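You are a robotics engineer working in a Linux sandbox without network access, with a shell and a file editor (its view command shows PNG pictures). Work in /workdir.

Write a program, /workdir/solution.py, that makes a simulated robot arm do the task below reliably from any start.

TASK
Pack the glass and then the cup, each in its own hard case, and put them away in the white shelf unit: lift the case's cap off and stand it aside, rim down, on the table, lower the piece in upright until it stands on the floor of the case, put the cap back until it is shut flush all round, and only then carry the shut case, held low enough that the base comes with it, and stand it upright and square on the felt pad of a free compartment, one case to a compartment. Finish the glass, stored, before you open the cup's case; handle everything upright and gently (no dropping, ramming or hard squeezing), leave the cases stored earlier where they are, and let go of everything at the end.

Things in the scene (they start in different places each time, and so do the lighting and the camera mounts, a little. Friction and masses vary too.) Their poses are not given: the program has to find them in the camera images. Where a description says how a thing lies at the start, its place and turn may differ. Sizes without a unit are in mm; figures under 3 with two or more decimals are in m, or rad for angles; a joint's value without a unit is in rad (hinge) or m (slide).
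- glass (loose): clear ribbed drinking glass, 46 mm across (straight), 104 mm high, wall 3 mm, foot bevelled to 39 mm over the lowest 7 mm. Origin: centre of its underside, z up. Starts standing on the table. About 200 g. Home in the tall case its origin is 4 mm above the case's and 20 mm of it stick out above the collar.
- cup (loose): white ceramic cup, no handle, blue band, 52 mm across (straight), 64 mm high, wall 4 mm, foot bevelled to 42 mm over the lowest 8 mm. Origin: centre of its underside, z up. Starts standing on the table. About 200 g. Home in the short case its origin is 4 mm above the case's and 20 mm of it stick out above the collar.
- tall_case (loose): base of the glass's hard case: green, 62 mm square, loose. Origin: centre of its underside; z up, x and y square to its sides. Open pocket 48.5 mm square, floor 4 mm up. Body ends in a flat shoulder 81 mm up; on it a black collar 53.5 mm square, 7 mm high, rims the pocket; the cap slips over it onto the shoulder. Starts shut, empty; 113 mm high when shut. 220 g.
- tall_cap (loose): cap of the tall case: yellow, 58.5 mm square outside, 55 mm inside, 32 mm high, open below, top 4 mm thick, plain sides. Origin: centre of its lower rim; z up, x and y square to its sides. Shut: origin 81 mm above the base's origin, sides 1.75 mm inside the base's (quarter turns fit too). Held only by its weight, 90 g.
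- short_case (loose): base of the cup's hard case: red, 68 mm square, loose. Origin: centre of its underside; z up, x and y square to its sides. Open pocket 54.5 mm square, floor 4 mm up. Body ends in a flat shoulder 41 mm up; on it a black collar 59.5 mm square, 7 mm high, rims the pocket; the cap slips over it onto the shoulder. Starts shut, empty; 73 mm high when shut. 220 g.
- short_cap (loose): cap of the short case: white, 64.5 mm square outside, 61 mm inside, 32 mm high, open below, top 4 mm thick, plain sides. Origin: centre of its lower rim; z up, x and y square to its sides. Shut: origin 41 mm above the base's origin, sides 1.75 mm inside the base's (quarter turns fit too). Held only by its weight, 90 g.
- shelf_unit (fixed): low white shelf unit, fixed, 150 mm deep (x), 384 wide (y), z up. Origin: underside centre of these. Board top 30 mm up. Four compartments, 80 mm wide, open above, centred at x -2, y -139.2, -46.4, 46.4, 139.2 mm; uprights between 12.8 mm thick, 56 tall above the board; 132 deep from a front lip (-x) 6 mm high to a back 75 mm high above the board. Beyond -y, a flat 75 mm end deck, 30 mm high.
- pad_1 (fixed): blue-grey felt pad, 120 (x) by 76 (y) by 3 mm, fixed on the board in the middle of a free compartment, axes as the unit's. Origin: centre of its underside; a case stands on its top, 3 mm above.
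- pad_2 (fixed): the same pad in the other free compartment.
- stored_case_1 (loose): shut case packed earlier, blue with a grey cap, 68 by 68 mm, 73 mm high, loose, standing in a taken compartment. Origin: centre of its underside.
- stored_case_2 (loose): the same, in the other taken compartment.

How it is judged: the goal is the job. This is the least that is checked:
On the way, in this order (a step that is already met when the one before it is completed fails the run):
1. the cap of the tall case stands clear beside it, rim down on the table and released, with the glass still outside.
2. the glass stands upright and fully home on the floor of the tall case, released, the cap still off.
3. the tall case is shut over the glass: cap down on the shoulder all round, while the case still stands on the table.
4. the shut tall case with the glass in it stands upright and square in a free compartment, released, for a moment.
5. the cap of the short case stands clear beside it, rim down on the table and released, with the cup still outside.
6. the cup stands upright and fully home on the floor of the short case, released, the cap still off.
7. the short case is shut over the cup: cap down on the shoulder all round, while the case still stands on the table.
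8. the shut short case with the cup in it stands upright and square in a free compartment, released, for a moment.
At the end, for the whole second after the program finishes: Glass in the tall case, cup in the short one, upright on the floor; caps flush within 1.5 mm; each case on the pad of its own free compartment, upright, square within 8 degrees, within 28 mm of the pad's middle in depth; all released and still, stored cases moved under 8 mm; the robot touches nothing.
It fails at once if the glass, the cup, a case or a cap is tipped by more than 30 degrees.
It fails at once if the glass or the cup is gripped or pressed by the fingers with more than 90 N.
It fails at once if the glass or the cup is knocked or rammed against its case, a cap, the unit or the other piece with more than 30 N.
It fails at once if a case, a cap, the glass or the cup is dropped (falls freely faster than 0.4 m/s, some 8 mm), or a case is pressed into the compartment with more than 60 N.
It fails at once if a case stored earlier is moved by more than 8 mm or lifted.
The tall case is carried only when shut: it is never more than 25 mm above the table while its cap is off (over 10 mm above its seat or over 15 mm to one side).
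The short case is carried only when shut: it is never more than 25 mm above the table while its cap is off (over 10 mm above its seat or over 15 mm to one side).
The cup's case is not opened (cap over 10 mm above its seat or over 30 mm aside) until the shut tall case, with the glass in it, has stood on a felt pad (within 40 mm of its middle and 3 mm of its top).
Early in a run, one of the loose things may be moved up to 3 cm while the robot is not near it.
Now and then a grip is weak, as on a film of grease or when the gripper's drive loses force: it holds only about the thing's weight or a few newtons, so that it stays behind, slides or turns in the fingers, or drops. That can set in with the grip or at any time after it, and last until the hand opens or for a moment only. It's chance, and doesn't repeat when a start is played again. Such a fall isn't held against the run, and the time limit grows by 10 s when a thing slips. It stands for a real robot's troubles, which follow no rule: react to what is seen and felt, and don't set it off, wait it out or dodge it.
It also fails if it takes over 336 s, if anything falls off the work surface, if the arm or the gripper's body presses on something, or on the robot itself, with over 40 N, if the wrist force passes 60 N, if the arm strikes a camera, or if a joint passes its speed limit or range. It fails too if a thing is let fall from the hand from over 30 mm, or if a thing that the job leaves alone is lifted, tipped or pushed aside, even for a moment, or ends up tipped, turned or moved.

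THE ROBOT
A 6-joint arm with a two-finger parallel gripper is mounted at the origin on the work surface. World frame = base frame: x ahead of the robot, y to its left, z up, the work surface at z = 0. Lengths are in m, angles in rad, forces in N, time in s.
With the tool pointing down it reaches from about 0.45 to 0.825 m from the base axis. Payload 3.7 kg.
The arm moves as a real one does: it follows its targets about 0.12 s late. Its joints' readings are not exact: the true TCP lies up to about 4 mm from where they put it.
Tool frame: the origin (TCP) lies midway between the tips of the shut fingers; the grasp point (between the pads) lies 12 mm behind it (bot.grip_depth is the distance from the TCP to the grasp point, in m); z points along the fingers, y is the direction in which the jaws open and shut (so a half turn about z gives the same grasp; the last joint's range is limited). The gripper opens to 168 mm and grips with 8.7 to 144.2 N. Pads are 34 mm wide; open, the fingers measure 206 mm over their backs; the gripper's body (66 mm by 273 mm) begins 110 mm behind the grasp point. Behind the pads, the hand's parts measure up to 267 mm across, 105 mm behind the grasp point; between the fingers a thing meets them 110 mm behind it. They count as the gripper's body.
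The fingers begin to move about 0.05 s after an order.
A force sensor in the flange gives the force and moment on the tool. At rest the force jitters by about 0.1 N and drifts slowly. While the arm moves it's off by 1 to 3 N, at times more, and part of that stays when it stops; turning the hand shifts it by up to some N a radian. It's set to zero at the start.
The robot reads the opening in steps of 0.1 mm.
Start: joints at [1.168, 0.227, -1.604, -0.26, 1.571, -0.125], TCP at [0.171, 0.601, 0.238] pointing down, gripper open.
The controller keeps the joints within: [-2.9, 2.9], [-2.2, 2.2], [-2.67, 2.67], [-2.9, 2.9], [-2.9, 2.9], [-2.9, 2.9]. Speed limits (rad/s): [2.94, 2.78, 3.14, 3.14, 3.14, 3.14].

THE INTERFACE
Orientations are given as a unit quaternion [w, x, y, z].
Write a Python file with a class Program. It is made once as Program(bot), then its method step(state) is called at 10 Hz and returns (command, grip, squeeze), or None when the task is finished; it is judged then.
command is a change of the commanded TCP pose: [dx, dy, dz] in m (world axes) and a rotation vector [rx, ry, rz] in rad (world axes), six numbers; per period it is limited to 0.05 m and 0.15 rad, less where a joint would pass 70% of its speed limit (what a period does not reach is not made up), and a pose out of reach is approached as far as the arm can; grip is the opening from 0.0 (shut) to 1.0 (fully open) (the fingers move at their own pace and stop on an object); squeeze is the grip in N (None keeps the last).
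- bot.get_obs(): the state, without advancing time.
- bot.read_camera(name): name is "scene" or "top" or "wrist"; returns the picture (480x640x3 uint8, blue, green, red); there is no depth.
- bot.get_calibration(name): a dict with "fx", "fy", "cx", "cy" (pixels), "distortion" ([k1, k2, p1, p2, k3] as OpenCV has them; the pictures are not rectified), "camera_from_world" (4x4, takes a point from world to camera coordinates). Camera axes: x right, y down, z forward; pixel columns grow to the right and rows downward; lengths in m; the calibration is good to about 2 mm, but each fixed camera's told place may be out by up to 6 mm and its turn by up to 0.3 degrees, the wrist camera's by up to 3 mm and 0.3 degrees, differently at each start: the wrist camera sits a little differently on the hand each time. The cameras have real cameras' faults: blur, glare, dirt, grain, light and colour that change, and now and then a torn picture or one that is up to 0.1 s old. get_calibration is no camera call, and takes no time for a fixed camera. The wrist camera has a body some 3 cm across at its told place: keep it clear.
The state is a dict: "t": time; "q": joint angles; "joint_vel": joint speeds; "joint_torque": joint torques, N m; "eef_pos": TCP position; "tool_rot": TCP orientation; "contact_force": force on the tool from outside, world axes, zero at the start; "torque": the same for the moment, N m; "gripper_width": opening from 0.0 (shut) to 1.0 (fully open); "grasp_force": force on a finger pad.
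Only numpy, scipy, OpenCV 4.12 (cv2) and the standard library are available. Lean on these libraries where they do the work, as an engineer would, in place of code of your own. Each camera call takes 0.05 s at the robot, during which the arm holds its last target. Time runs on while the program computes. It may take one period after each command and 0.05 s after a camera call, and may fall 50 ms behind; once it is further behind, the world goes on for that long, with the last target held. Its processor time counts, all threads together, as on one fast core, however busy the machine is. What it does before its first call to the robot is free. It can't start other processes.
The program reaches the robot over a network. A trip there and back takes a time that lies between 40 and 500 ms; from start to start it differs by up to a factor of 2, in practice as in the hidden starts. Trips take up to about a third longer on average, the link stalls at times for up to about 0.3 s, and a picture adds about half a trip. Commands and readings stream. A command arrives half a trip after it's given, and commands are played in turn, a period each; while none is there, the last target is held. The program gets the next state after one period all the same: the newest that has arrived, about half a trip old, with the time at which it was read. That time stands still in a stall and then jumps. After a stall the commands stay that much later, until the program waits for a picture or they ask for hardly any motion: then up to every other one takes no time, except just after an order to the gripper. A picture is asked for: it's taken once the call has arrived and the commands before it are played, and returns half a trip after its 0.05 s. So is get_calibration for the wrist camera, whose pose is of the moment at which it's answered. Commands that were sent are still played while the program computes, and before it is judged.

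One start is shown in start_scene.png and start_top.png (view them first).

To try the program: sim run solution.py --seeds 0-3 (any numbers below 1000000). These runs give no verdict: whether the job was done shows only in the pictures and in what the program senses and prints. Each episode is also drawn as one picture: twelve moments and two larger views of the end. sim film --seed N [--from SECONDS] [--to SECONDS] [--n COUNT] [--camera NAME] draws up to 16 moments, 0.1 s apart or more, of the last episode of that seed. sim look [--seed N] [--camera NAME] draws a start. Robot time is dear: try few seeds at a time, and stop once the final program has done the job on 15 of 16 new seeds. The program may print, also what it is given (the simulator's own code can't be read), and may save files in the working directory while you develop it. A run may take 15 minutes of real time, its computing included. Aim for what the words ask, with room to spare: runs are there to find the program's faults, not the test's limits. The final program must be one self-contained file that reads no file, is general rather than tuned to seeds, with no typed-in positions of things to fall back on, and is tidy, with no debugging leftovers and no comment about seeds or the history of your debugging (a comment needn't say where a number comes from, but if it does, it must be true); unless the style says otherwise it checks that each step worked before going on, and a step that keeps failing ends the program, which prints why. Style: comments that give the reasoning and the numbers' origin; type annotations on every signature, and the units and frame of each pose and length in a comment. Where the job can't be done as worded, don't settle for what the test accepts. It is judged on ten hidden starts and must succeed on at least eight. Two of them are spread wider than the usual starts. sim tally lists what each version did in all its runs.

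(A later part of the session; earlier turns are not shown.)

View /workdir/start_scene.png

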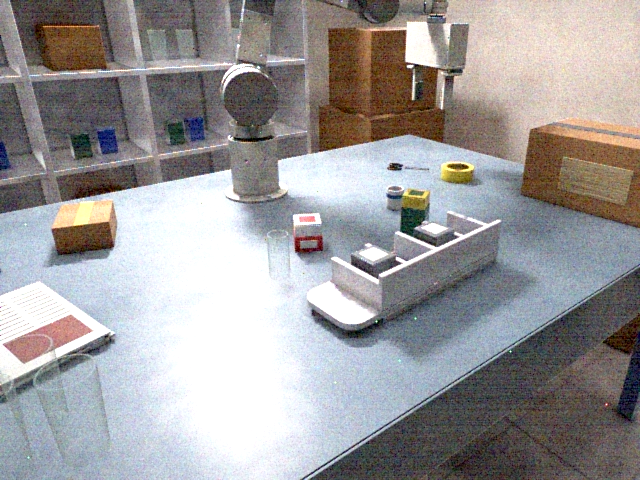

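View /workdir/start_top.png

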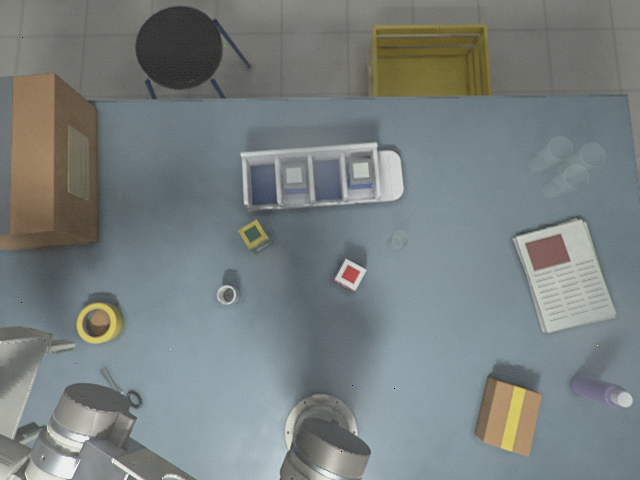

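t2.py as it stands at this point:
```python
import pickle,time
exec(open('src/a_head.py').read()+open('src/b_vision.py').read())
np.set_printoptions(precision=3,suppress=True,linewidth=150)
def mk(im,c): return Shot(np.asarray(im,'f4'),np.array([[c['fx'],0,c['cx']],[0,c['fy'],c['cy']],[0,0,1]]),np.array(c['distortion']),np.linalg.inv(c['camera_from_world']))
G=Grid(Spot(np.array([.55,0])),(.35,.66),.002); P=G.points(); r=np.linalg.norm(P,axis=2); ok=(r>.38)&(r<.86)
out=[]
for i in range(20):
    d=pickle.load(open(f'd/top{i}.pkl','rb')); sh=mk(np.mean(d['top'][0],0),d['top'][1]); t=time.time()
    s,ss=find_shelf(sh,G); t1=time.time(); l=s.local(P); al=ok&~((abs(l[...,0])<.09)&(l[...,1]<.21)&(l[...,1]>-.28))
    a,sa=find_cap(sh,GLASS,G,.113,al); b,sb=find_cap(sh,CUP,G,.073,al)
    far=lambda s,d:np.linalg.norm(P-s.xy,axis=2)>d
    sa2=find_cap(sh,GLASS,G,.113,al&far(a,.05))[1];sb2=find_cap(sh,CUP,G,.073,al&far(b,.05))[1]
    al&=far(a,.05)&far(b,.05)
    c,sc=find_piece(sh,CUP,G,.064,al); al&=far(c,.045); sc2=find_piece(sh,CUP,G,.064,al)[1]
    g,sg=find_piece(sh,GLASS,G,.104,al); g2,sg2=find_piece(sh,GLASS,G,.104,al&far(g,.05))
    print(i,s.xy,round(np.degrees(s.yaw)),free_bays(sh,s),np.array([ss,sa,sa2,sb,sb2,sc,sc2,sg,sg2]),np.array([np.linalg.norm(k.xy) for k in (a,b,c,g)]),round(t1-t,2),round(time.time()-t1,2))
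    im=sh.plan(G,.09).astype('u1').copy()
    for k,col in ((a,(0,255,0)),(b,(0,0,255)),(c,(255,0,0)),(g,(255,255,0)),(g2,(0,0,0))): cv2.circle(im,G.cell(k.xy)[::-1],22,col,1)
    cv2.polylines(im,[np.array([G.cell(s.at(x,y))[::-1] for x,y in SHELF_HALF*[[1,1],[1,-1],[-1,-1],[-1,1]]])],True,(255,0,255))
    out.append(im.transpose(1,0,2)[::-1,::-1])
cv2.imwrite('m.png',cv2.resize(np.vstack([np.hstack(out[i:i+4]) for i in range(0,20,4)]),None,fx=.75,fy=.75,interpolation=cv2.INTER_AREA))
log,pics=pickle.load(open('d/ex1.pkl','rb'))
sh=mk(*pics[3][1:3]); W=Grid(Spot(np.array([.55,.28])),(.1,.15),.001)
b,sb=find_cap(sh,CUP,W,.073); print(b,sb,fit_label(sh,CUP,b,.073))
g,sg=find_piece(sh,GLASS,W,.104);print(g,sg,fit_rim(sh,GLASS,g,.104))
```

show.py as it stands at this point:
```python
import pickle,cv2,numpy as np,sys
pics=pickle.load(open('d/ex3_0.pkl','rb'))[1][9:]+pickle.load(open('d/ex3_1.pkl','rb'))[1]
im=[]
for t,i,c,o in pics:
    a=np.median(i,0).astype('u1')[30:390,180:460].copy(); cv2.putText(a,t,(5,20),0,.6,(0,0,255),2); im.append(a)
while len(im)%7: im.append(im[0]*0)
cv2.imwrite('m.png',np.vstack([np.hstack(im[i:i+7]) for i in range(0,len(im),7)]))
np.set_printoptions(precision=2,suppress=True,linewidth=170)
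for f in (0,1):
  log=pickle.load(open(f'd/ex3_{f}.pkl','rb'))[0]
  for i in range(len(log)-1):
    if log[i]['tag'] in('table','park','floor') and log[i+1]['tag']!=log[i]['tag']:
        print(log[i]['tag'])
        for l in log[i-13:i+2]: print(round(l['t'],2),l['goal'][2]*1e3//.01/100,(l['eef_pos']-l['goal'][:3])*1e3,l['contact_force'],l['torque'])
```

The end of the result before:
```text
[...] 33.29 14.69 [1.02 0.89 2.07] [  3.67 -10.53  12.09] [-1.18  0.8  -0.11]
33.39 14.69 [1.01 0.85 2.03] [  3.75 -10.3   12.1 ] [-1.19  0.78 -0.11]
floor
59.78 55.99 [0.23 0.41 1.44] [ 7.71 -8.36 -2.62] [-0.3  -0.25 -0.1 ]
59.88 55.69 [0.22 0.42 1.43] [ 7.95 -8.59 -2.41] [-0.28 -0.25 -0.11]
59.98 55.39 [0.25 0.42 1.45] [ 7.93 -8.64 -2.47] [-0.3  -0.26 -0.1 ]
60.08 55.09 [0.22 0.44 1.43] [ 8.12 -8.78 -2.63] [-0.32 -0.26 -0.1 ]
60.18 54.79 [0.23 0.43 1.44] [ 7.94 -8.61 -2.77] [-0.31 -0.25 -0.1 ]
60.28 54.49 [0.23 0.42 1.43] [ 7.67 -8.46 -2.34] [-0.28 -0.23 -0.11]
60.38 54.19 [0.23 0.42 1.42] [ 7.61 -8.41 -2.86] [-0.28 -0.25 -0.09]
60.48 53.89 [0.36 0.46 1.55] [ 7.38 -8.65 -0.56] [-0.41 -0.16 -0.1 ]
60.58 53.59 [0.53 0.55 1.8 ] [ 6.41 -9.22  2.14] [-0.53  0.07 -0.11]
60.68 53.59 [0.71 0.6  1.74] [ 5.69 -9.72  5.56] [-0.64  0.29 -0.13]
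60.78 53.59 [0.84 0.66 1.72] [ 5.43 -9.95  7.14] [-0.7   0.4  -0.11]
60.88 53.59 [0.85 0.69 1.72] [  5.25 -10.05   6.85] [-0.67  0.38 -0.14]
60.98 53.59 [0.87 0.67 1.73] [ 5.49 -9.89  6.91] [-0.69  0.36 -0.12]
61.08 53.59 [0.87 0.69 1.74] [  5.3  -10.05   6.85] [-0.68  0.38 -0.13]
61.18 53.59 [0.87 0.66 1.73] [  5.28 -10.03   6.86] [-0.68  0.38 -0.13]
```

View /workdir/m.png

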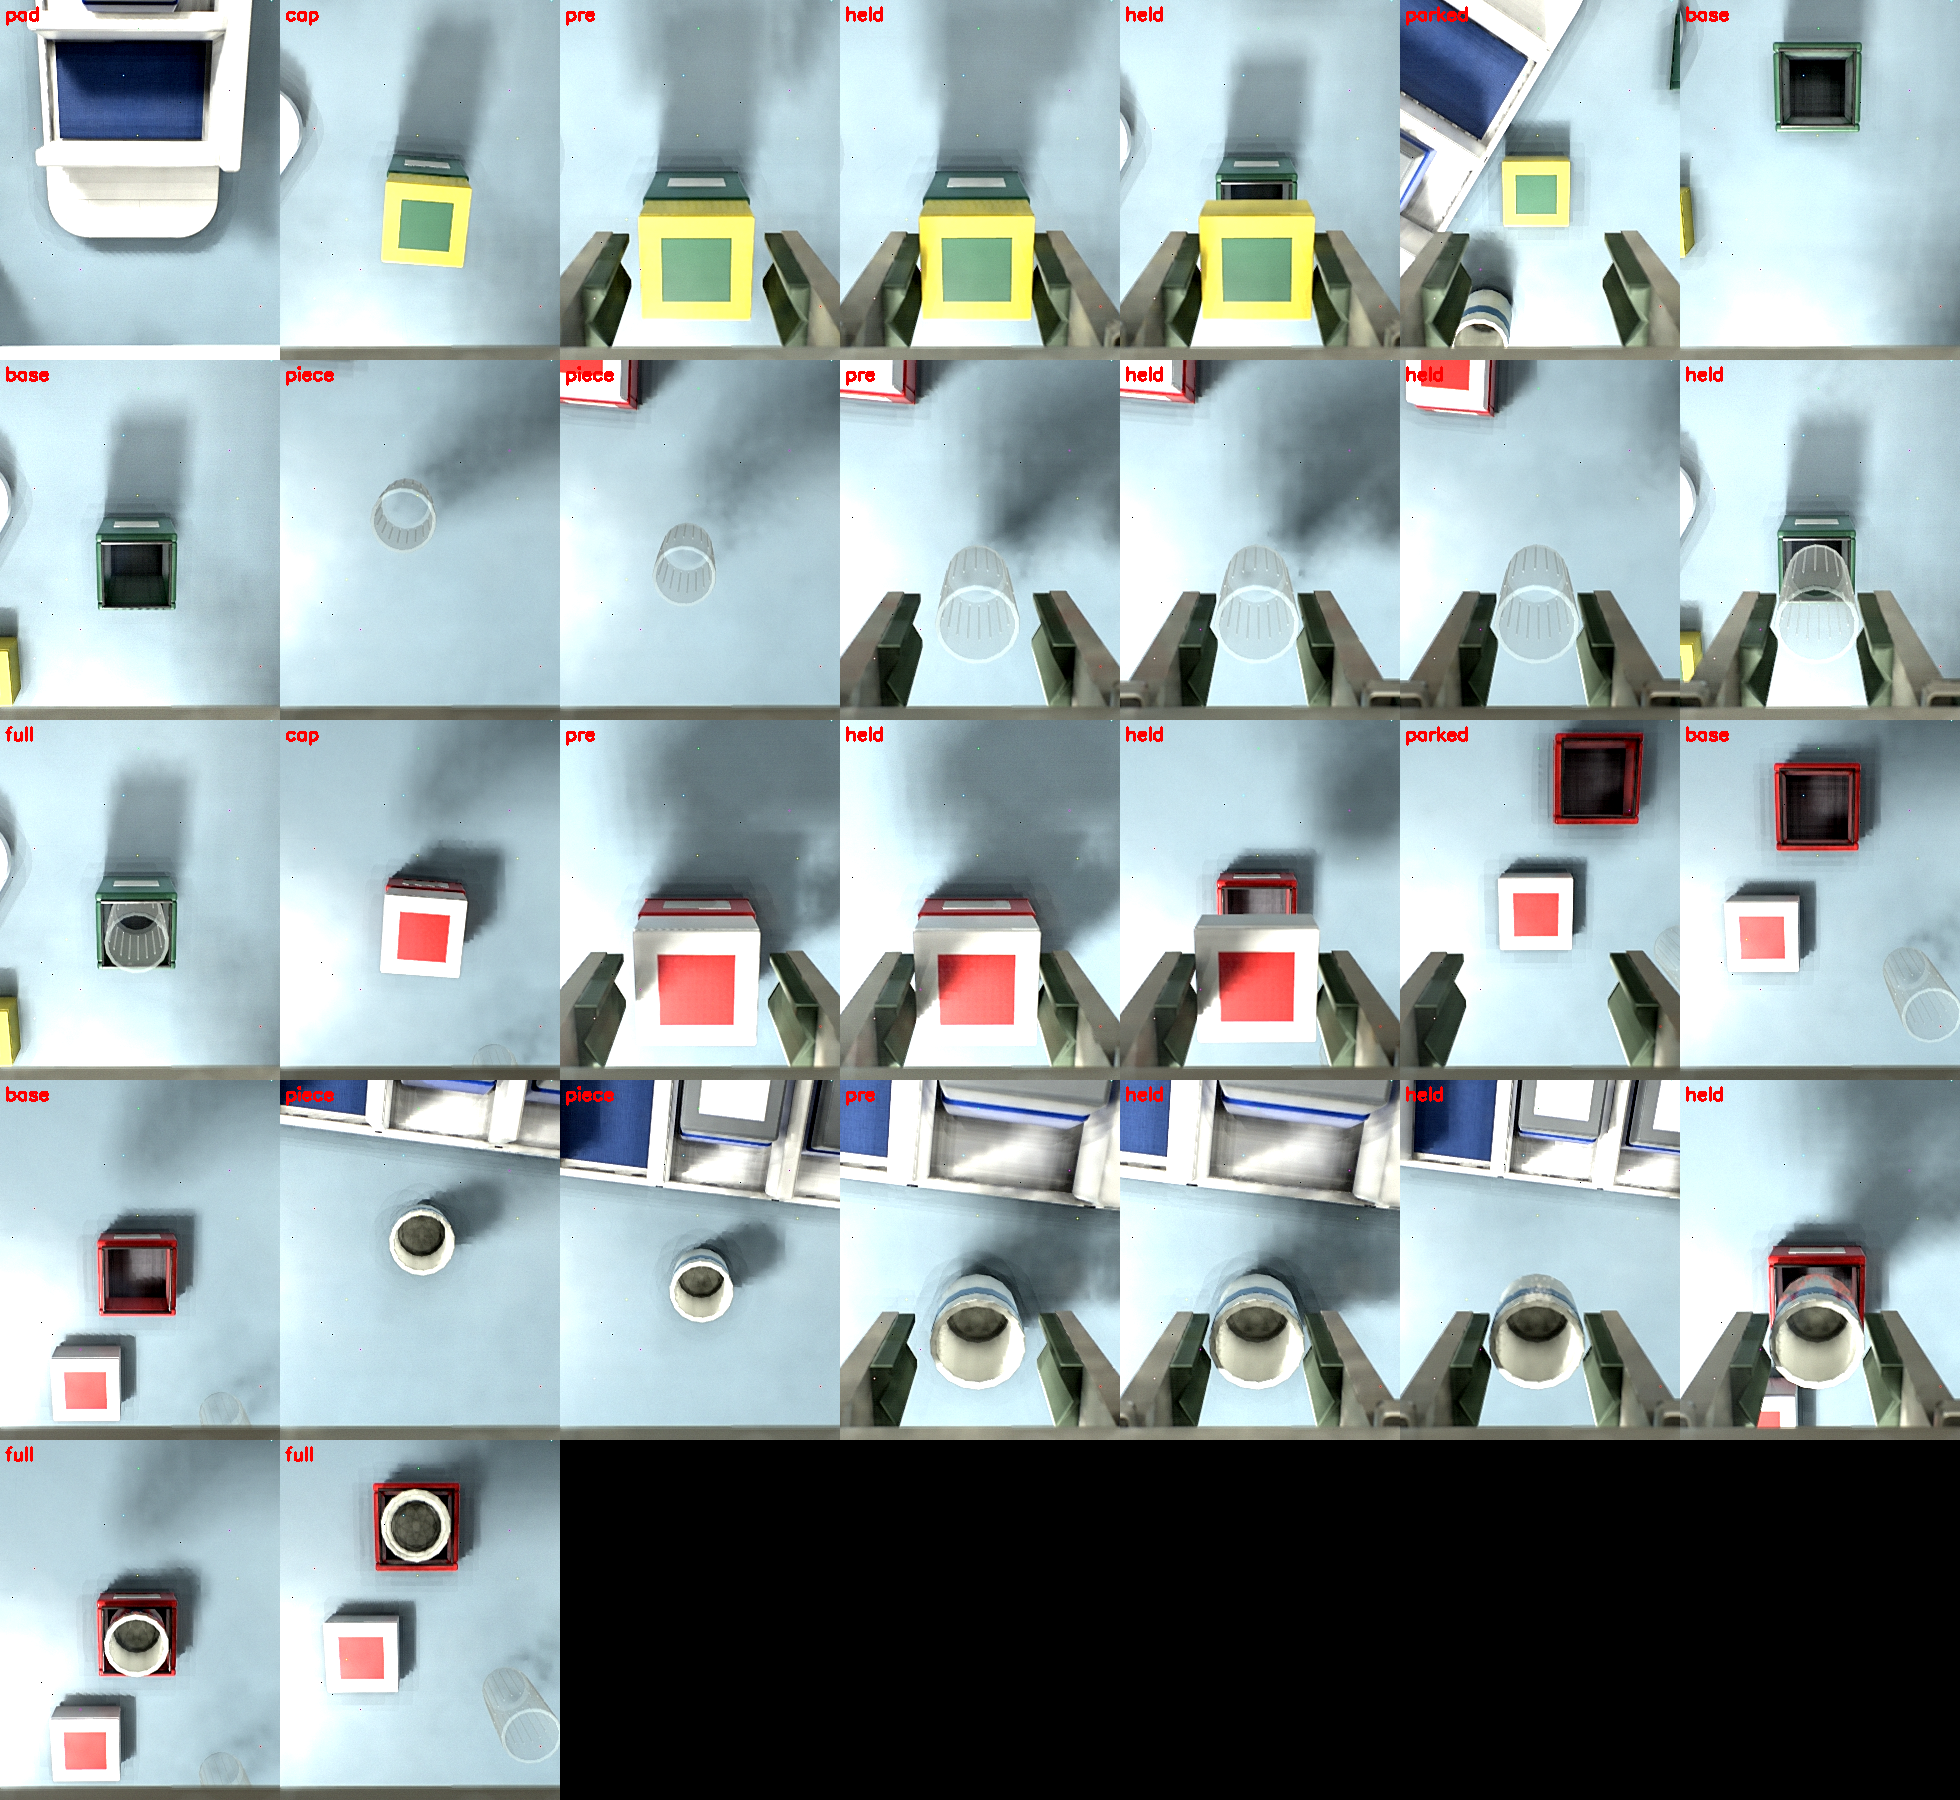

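```bash
cd /workdir; cat > t3.py <<'E'
import pickle,time
exec(open('src/a_head.py').read()+open('src/b_vision.py').read())
np.set_printoptions(precision=2,suppress=True,linewidth=170)
def mk(im,c): return Shot(np.asarray(im,'f4'),np.array([[c['fx'],0,c['cx']],[0,c['fy'],c['cy']],[0,0,1]]),np.array(c['distortion']),np.linalg.inv(c['camera_from_world']))
L0,P0=pickle.load(open('d/ex3_0.pkl','rb'));L1,P1=pickle.load(open('d/ex3_1.pkl','rb'))
def H(o):
    T=np.eye(4);T[:3,:3]=Rotation.from_quat(o['tool_rot'],scalar_first=True).as_matrix();T[:3,3]=o['eef_pos'];return T
c0=Spot(np.array([.358,-.374]),2.015)
rays=[];Hs=[]
for t,i,c,o in P0[:9]+[P0[10],P0[11]]:
    sh=mk(np.median(i,0),c); f=fit_label(sh,GLASS,c0,.113); p=np.linalg.inv(sh.pose)@[*f.spot.xy,.113,1]; rays.append(p[:3]/p[2]); Hs.append(H(o))
    X=np.linalg.inv(Hs[-1])@sh.pose; print(X[:3,3]*1e3,f.spot.xy*1e3,[ (fit_label(mk(k,c),GLASS,c0,.113).spot.xy-f.spot.xy)*1e3 for k in i])
def res(x):
    D=np.eye(4);D[:3,:3]=Rotation.from_rotvec(x[3:6]).as_matrix();D[:3,3]=x[:3]; r=[]
    for h,ray in zip(Hs,rays):
        T=h@X@D; d=T[:3,:3]@ray; r+=list((T[:3,3]+d*(.113-T[2,3])/d[2])[:2]-x[6:])
    return np.r_[np.array(r)/.15e-3,x[:3]/.003,x[3:6]/.004]
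s=optimize.least_squares(res,np.r_[np.zeros(6),c0.xy],x_scale=1e-3); print(s.x*1e3); print(s.fun[:-6].reshape(-1,2)*.15)
print([(round(l['t'],1),round(l['grasp_force'],1),round(l['gripper_width']*168,1),round(l['eef_pos'][2]*1e3,1),round(l['contact_force'][2],1)) for l in L1 if 25<l['t']<30].__repr__().replace('np.float64',''))
out=[]
for k,P,c in ((GLASS,P0,Spot(np.array([.358,-.374]),2.015)),(CUP,P1,Spot(np.array([.5488,.3029]),-.0786))):
    for t,i,cc,o in P:
        if t in('base','full'): out.append(mk(np.median(i,0),cc).plan(Grid(c,(.048,.048),.0002),k.shoulder).astype('u1'))
out.append(out[0]*0)
cv2.imwrite('m.png',np.vstack([np.hstack(out[:3]+out[7:8]),np.hstack(out[3:7])]))
E
python3 t3.py
```

View /workdir/m.png

```text
[  92.53    1.85 -220.33] [ 357.7  -374.26] [array([-0.09, -0.11]), array([-0.01, -0.02]), array([0.09, 0.06])]
[  92.52    1.86 -220.32] [ 358.65 -375.58] [array([-0.01,  0.03]), array([-0., -0.]), array([ 0.01, -0.02])]
[  92.53    1.87 -220.35] [ 358.4  -376.03] [array([-0.  , -0.03]), array([-0.01, -0.01]), array([0.16, 0.16])]
[  92.53    1.87 -220.32] [ 359.16 -373.25] [array([0.04, 0.05]), array([-0.01, -0.01]), array([-0.01, -0.02])]
[  92.52    1.87 -220.31] [ 358.94 -373.68] [array([ 0.05, -0.13]), array([-0.13, -0.07]), array([0.08, 0.19])]
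[  92.52    1.86 -220.34] [ 359.56 -373.07] [array([-0.01,  0.03]), array([-0.,  0.]), array([ 0.01, -0.02])]
[  92.53    1.86 -220.33] [ 357.98 -373.74] [array([-0.01,  0.03]), array([ 0., -0.]), array([ 0.01, -0.02])]
[  92.52    1.86 -220.31] [ 357.95 -374.18] [array([0.13, 0.04]), array([ 0.01, -0.  ]), array([-0.07, -0.  ])]
[  92.52    1.86 -220.32] [ 357.9  -374.18] [array([-0.05, -0.03]), array([ 0.02, -0.02]), array([0.  , 0.05])]
[  92.52    1.86 -220.31] [ 357.88 -373.93] [array([-0.07, -0.06]), array([0., 0.]), array([0.02, 0.03])]
[  92.52    1.86 -220.31] [ 357.8  -374.11] [array([-0.06,  0.05]), array([ 0., -0.]), array([ 0.02, -0.02])]
[  -1.5    -0.19   -0.96    2.73    3.09    0.56  358.94 -374.52]
[[-0.14 -0.02]
 [ 0.07  0.04]
 [-0.07 -0.26]
 [-0.09 -0.04]
 [-0.19 -0.31]
 [ 0.06  0.29]
 [ 0.21  0.1 ]
 [ 0.12  0.06]
 [ 0.14 -0.02]
 [-0.05  0.03]
 [-0.06  0.14]]
[(25.5, 0.0, 80.6, (54.1), (0.0)), (25.6, 0.0, 70.9, (54.1), (0.3)), (25.7, 10.0, 64.4, (54.1), (0.3)), (25.8, 10.0, 64.4, (54.1), (0.2)), (25.9, 10.0, 64.4, (54.1), (0.2)), (26.0, 10.0, 64.4, (54.1), (0.1)), (26.1, 10.0, 64.4, (54.1), (0.1)), (26.2, 10.0, 64.4, (54.1), (0.1)), (26.3, 10.0, 64.4, (54.1), (-0.0)), (26.4, 10.0, 64.4, (54.1), (0.4)), (26.5, 10.0, 64.4, (54.1), (0.2)), (26.6, 10.0, 64.4, (54.1), (0.2)), (27.3, 10.0, 64.4, (54.1), (-0.5)), (27.4, 10.0, 64.4, (54.7), (-0.7)), (27.5, 10.0, 64.4, (57.3), (-2.2)), (27.6, 10.0, 64.4, (65.5), (-2.0)), (27.7, 10.0, 64.4, (77.4), (-0.9)), (27.8, 10.0, 64.4, (90.1), (-1.0)), (27.9, 10.0, 64.4, (103.7), (-1.5)), (28.0, 10.0, 64.4, (118.5), (-1.4)), (28.1, 10.0, 64.4, (133.1), (-0.9)), (28.2, 10.0, 64.4, (146.4), (-0.7)), (28.3, 10.0, 64.4, (157.9), (-0.5)), (28.4, 10.0, 64.4, (166.3), (0.0)), (28.4, 10.0, 64.4, (166.8), (0.2)), (28.4, 10.0, 64.4, (166.8), (0.2)), (28.7, 10.0, 64.4, (170.8), (-1.4)), (28.8, 10.0, 64.4, (170.8), (-1.1)), (28.9, 10.0, 64.4, (170.9), (-1.2)), (29.5, 10.0, 64.4, (170.9), (-1.2)), (29.6, 10.0, 64.4, (170.3), (-1.3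)), (29.7, 10.0, 64.4, (169.1), (-2.8)), (29.8, 10.0, 64.4, (169.8), (-0.8)), (29.9, 10.0, 64.4, (170.8), (-2.0)), (30.0, 10.0, 64.4, (171.5), (-1.8))]
```

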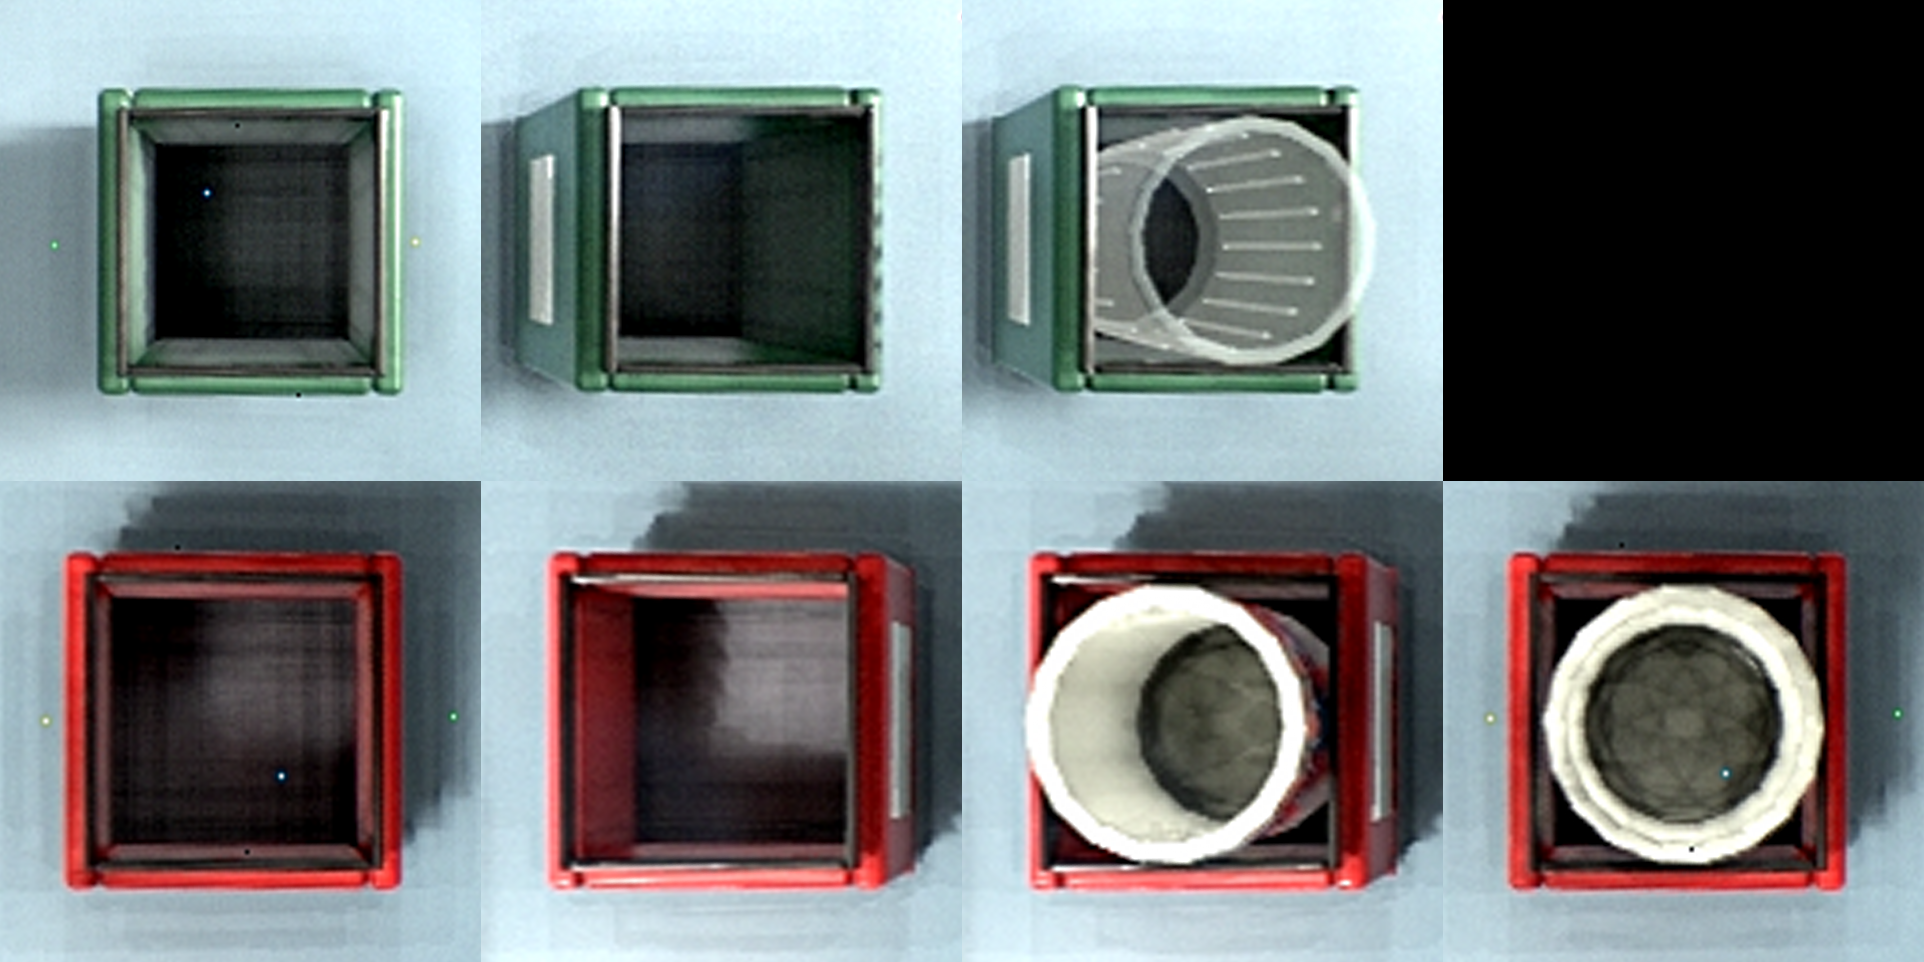

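```bash
cd /workdir; cat >> t3.py <<'E'
D=np.eye(4);D[:3,:3]=Rotation.from_rotvec(s.x[3:6]).as_matrix();D[:3,3]=s.x[:3]
def cal(i,c,o): return replace(mk(np.median(i,0),c),pose=H(o)@X@D)
print('----')
for k,P,c in ((GLASS,P0[9:],Spot(np.array([.3589,-.3745]),2.015)),(CUP,P1,Spot(np.array([.5498,.3029]),-.0786))):
    for n,(t,i,cc,o) in enumerate(P):
        sh=cal(i,cc,o); h=H(o); hs=Spot(h[:2,3],np.arctan2(h[1,0],h[0,0])); pr=lambda f,ref:print('  ',t,ref.local(f.spot.xy)*1e3,round(np.degrees(wrap(f.spot.yaw-ref.yaw,QUARTER)),2),round(f.growth*1e3,2),f.agreement)
        if t in('base','full'):
            for ft in (lambda p:p[...,0],lambda p:p[...,0]-p[...,3-k.channel]): pr(fit_rectangle(sh,c,k.shoulder,[k.body/2]*2,.002,ft),c)
            if t=='full': 
                g,sc=find_piece(sh,k,Grid(c,(.07,.07),.001),k.height+.004); print(sc); pr(fit_rim(sh,k,g,k.height+.004),c)
        elif t=='cap': pr(fit_label(sh,k,c,k.shoulder+.032),c); j=n
        elif t in('pre','held') and n<j+4: pr(fit_label(sh,k,hs,h[2,3]+.019),hs)
        elif t in('pre','held'):
            g,sc=find_piece(sh,k,Grid(hs,(.07,.07),.001),h[2,3]+.012); print(sc,hs.local(g.xy)*1e3); pr(fit_rim(sh,k,g,h[2,3]+.012),hs)
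        elif t=='piece':
            g,sc=find_piece(sh,k,Grid(hs,(.12,.12),.001),k.height); print(sc); pr(fit_rim(sh,k,g,k.height),Spot(np.zeros(2)))
        elif t=='pad':
            sp=Spot(np.array([.582,-.128]),-.105); g=Spot(sp.at(BAY_X,BAY_YS[0]),sp.yaw); pr(fit_pad(sh,g),g)
E
python3 t3.py | sed -n '/----/,$p'
```

```text
----
   pad [-3.66 -2.46] -0.78 1.99 0.75
   cap [0.01 0.01] 0.08 0.31 1.0
   pre [1.12 0.26] -0.19 0.33 1.0
   held [ 1.24 -0.02] 0.04 0.39 1.0
   held [ 1.24 -0.02] 0.02 0.38 1.0
   base [ 0.72 -0.64] 0.12 -1.27 0.75
   base [2.15 0.32] 0.2 -0.55 1.0
   base [ 1.23 -0.  ] 0.1 -0.35 0.90625
   base [ 1.77 -0.04] 0.32 -0.65 0.84375
0.5722636580467224
   piece [391.79 229.9 ] 0.0 -0.23 0.9583333333333334
0.5456877946853638
   piece [391.89 229.69] 0.0 -0.26 0.9583333333333334
0.36693310737609863 [-26. -70.]
   pre [-25.09 -67.97] -0.0 0.76 0.4583333333333333
0.4593315124511719 [1. 0.]
   held [0.87 0.14] -0.0 -0.12 0.7083333333333334
0.4569716155529022 [ 1. -0.]
   held [0.85 0.22] -0.0 -0.14 0.75
0.4523245394229889 [2. 0.]
   held [ 0.65 -0.04] -25.55 -0.23 0.7083333333333334
   full [-0.32  0.66] 0.1 -1.02 0.75
   full [ 0.57 -0.07] 0.03 -0.49 0.78125
0.36658698320388794
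   full [1.15 0.12] -25.45 -0.31 0.875
   cap [0.03 0.46] -0.01 -0.02 1.0
   pre [0.99 0.19] -0.04 0.08 0.9375
   held [1.11 0.1 ] 0.05 0.12 1.0
   held [2.81 0.11] -0.07 -0.18 0.9375
   base [-1.03  0.34] 0.09 -0.52 0.96875
   base [-1.2   0.32] 0.01 -0.39 1.0
   base [0.85 0.41] -0.31 -0.71 0.875
   base [-0.93  0.36] -0.24 -0.32 0.75
0.5074918270111084
   piece [431.37 -63.07] 0.0 -0.33 0.9583333333333334
0.5128307938575745
   piece [431.43 -63.11] 0.0 -0.34 1.0
0.3199620842933655 [-29.  57.]
   pre [-28.51  60.4 ] 0.0 -0.53 0.2916666666666667
0.35841718316078186 [2. 1.]
   held [1.62 1.85] 0.0 0.52 0.4583333333333333
0.3445558547973633 [2. 1.]
   held [1.54 2.41] -0.0 0.2 0.4166666666666667
0.44648128747940063 [ 2. -0.]
   held [0.93 0.61] 4.5 -0.37 0.625
   full [-0.61  0.42] 0.27 -0.46 0.75
   full [-0.57  0.4 ] -0.29 -0.13 0.90625
0.5144307017326355
   full [0.5  0.75] 4.5 -0.13 1.0
   full [-0.83  0.46] 0.09 -0.46 1.0
   full [-1.    0.42] 0.01 -0.33 1.0
0.49567511677742004
   full [0.36 0.81] 4.5 0.16 1.0
```

```bash
cd /workdir; python3 - <<'E'
import pickle,numpy as np
np.set_printoptions(precision=2,suppress=True,linewidth=170)
for f,a,b in ((0,55.5,59.5),(1,23,29.6)):
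  log=pickle.load(open(f'd/ex3_{f}.pkl','rb'))[0]
  for l in log:
    if a<l['t']<b:
        y=l['goal'][3]; T=np.array([[np.cos(y),np.sin(y),0],[-np.sin(y),np.cos(y),0],[0,0,1]])
        print(round(l['t'],2),round(l['goal'][2]*1e3,1),T@(l['eef_pos']-l['goal'][:3])*1e3,T@l['contact_force'],round(l['grasp_force'],1),round(l['gripper_width']*168,1))
E
```

```text
56.03 96.3 [-0.27  0.42 -2.36] [15.36 -5.11  2.18] 10.0 58.4
56.13 105.0 [ -1.18   0.25 -10.97] [17.98 -4.72 -1.76] 10.0 58.4
56.23 117.4 [ -2.63   0.01 -19.29] [16.8  -4.89 -4.23] 10.0 58.4
56.33 131.5 [ -1.84   0.15 -22.35] [16.44 -4.58 -2.4 ] 10.0 58.4
56.43 145.6 [ -1.02   0.27 -22.41] [17.09 -5.04 -1.07] 10.0 58.4
56.53 158.0 [ -0.51   0.38 -20.67] [16.29 -4.35 -1.28] 10.0 58.4
56.63 166.7 [ -0.39   0.38 -16.03] [15.25 -4.77 -1.14] 10.0 58.4
56.73 170.0 [ 0.02  0.47 -7.66] [17.18 -4.81 -0.12] 10.0 58.4
56.83 170.0 [ 0.37  0.51 -0.32] [16.81 -5.34  0.62] 10.0 58.4
56.93 170.0 [-0.02  0.46  1.26] [16.84 -4.97 -0.83] 10.0 58.4
57.03 170.0 [-0.63  0.35  0.59] [15.89 -5.41 -0.66] 10.0 58.4
57.13 170.0 [-0.77  0.33  0.25] [16.19 -5.04 -0.83] 10.0 58.4
57.23 170.0 [-0.61  0.37  0.41] [16.24 -4.87 -0.45] 10.0 58.4
57.77 170.0 [ 3.02 -3.78  0.65] [16.33 -4.93 -0.57] 10.0 58.4
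57.88 170.0 [ 11.55 -13.83   1.11] [18.18 -6.46 -0.8 ] 10.0 58.4
57.98 170.0 [ 19.25 -23.71   0.79] [17.18 -6.17 -1.61] 10.0 58.4
58.08 170.0 [ 24.24 -29.98   0.69] [17.65 -5.72 -1.02] 10.0 58.4
58.17 170.0 [ 27.52 -33.3    1.31] [17.6  -6.39 -0.12] 10.0 58.4
58.27 170.0 [ 28.5  -34.03   1.77] [15.92 -6.09 -0.43] 10.0 58.4
58.38 170.0 [ 27.02 -31.99   2.03] [15.99 -4.1   0.16] 10.0 58.4
58.48 170.0 [ 23.11 -27.16   2.18] [15.96 -4.38 -0.29] 10.0 58.4
58.58 170.0 [ 16.75 -19.51   2.17] [15.3  -3.94 -0.73] 10.0 58.4
58.67 170.0 [ 8.01 -9.1   2.02] [14.86 -3.31 -0.48] 10.0 58.4
58.77 170.0 [ 1.02 -0.79  1.89] [15.21 -3.08 -1.09] 10.0 58.4
58.88 170.0 [-0.58  1.07  1.8 ] [15.69 -4.37 -1.31] 10.0 58.4
58.98 170.0 [-0.19  0.47  1.48] [16.   -4.91 -0.93] 10.0 58.4
59.08 170.0 [ 0.09 -0.05  1.13] [16.37 -4.64 -0.96] 10.0 58.4
59.17 170.0 [ 0.07 -0.12  0.96] [16.05 -4.63 -1.05] 10.0 58.4
59.27 168.3 [ 0.09 -0.13  2.68] [16.15 -4.55 -1.07] 10.0 58.4
59.38 163.3 [ 0.03 -0.16  7.  ] [16.13 -4.4  -0.73] 10.0 58.4
59.48 155.7 [ 0.32  0.17 12.18] [16.44 -4.28 -0.06] 10.0 58.4
23.1 170.0 [-0.05  0.31  0.69] [ 7.77 -8.44  0.22] 0.0 80.6
23.2 170.0 [-0.22  0.92  1.32] [ 7.33 -8.16 -0.15] 0.0 80.6
23.3 167.7 [-0.18  0.98  3.71] [ 7.74 -8.22 -0.24] 0.0 80.6
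23.4 161.3 [-0.14  0.99 10.11] [ 7.67 -8.27 -0.11] 0.0 80.6
23.5 151.7 [ 0.73  1.41 19.22] [ 7.79 -7.71  1.17] 0.0 80.6
23.6 139.7 [ 0.92  1.52 26.01] [ 8.69 -8.48  0.91] 0.0 80.6
23.7 126.0 [ 0.35  1.26 29.67] [ 6.95 -8.12  1.04] 0.0 80.6
23.8 111.5 [ 0.02  0.96 31.84] [ 8.39 -7.78 -0.06] 0.0 80.6
23.9 97.0 [-0.06  0.87 32.87] [ 8.2  -7.7  -0.14] 0.0 80.6
24.0 83.3 [-0.14  0.81 32.2 ] [ 7.64 -8.68  0.11] 0.0 80.6
24.1 71.3 [-0.32  0.74 29.59] [ 8.07 -7.44  0.17] 0.0 80.6
24.2 61.7 [-0.53  0.64 25.07] [ 8.11 -8.26 -0.16] 0.0 80.6
24.3 55.3 [-0.78  0.51 18.66] [ 8.07 -8.38 -0.77] 0.0 80.6
24.4 53.0 [-0.99  0.41 10.47] [ 7.62 -8.21 -0.79] 0.0 80.6
24.5 53.0 [-0.86  0.23  3.49] [ 7.36 -8.21 -1.27] 0.0 80.6
24.6 53.0 [-0.53  0.26  0.64] [ 7.89 -7.43 -0.42] 0.0 80.6
24.7 53.0 [0.07 0.48 0.82] [ 7.35 -7.5  -0.08] 0.0 80.6
24.8 53.0 [0.22 0.55 1.04] [ 7.31 -7.21  0.22] 0.0 80.6
24.9 53.0 [0.3  0.57 1.17] [ 7.36 -7.69  0.13] 0.0 80.6
25.49 53.0 [0.2  0.49 1.08] [ 7.5  -7.52  0.04] 0.0 80.6
25.59 53.0 [0.22 0.46 1.08] [ 7.47 -7.7   0.32] 0.0 70.9
25.69 53.0 [0.23 0.47 1.09] [ 7.34 -7.66  0.3 ] 10.0 64.4
25.79 53.0 [0.22 0.48 1.09] [ 7.38 -7.75  0.18] 10.0 64.4
25.89 53.0 [0.23 0.46 1.1 ] [ 7.4  -7.6   0.24] 10.0 64.4
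25.99 53.0 [0.22 0.48 1.1 ] [ 7.37 -7.78  0.06] 10.0 64.4
26.09 53.0 [0.24 0.47 1.11] [ 7.36 -7.82  0.15] 10.0 64.4
26.19 53.0 [0.23 0.48 1.1 ] [ 7.24 -7.64  0.09] 10.0 64.4
26.29 53.0 [0.23 0.47 1.11] [ 7.42 -7.69 -0.03] 10.0 64.4
26.39 53.0 [0.24 0.46 1.1 ] [ 7.34 -7.55  0.38] 10.0 64.4
26.49 53.0 [0.22 0.47 1.09] [ 7.4  -7.64  0.24] 10.0 64.4
26.59 53.0 [0.22 0.48 1.11] [ 7.23 -7.92  0.24] 10.0 64.4
27.31 55.3 [ 0.23  0.48 -1.19] [ 7.45 -7.77 -0.5 ] 10.0 64.4
27.41 61.7 [ 0.    0.36 -6.97] [ 8.   -7.76 -0.71] 10.0 64.4
27.51 71.3 [ -1.23  -0.25 -13.94] [ 8.35 -7.43 -2.23] 10.0 64.4
27.61 83.3 [ -0.89  -0.1  -17.85] [ 7.9  -7.92 -2.  ] 10.0 64.4
27.71 97.0 [ -0.04   0.35 -19.6 ] [ 7.74 -8.07 -0.88] 10.0 64.4
27.81 111.5 [  0.41   0.55 -21.36] [ 8.07 -8.01 -1.  ] 10.0 64.4
27.91 126.0 [  0.3   0.5 -22.3] [ 8.81 -8.9  -1.53] 10.0 64.4
28.01 139.7 [  0.47   0.58 -21.21] [ 8.08 -7.71 -1.36] 10.0 64.4
28.11 151.7 [  0.66   0.69 -18.65] [ 7.73 -8.13 -0.88] 10.0 64.4
28.21 161.3 [  0.75   0.72 -14.9 ] [ 7.3  -7.49 -0.75] 10.0 64.4
28.31 167.7 [ 0.84  0.77 -9.82] [ 7.7  -8.04 -0.54] 10.0 64.4
28.41 170.0 [ 0.87  0.77 -3.71] [ 7.93 -8.47  0.02] 10.0 64.4
28.42 170.0 [ 0.87  0.77 -3.18] [ 7.36 -8.17  0.24] 10.0 64.4
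28.42 170.0 [ 0.87  0.77 -3.18] [ 7.36 -8.17  0.24] 10.0 64.4
28.71 170.0 [-0.01  0.34  0.82] [ 8.48 -7.88 -1.42] 10.0 64.4
28.81 170.0 [0.01 0.35 0.83] [ 8.51 -7.67 -1.12] 10.0 64.4
28.91 170.0 [0.08 0.4  0.86] [ 8.34 -7.72 -1.18] 10.0 64.4
29.49 170.0 [ 6.45 -2.23  0.95] [ 8.32 -7.83 -1.24] 10.0 64.4
29.59 170.0 [20.36 -8.69  0.29] [ 9.6  -8.82 -1.28] 10.0 64.4
```

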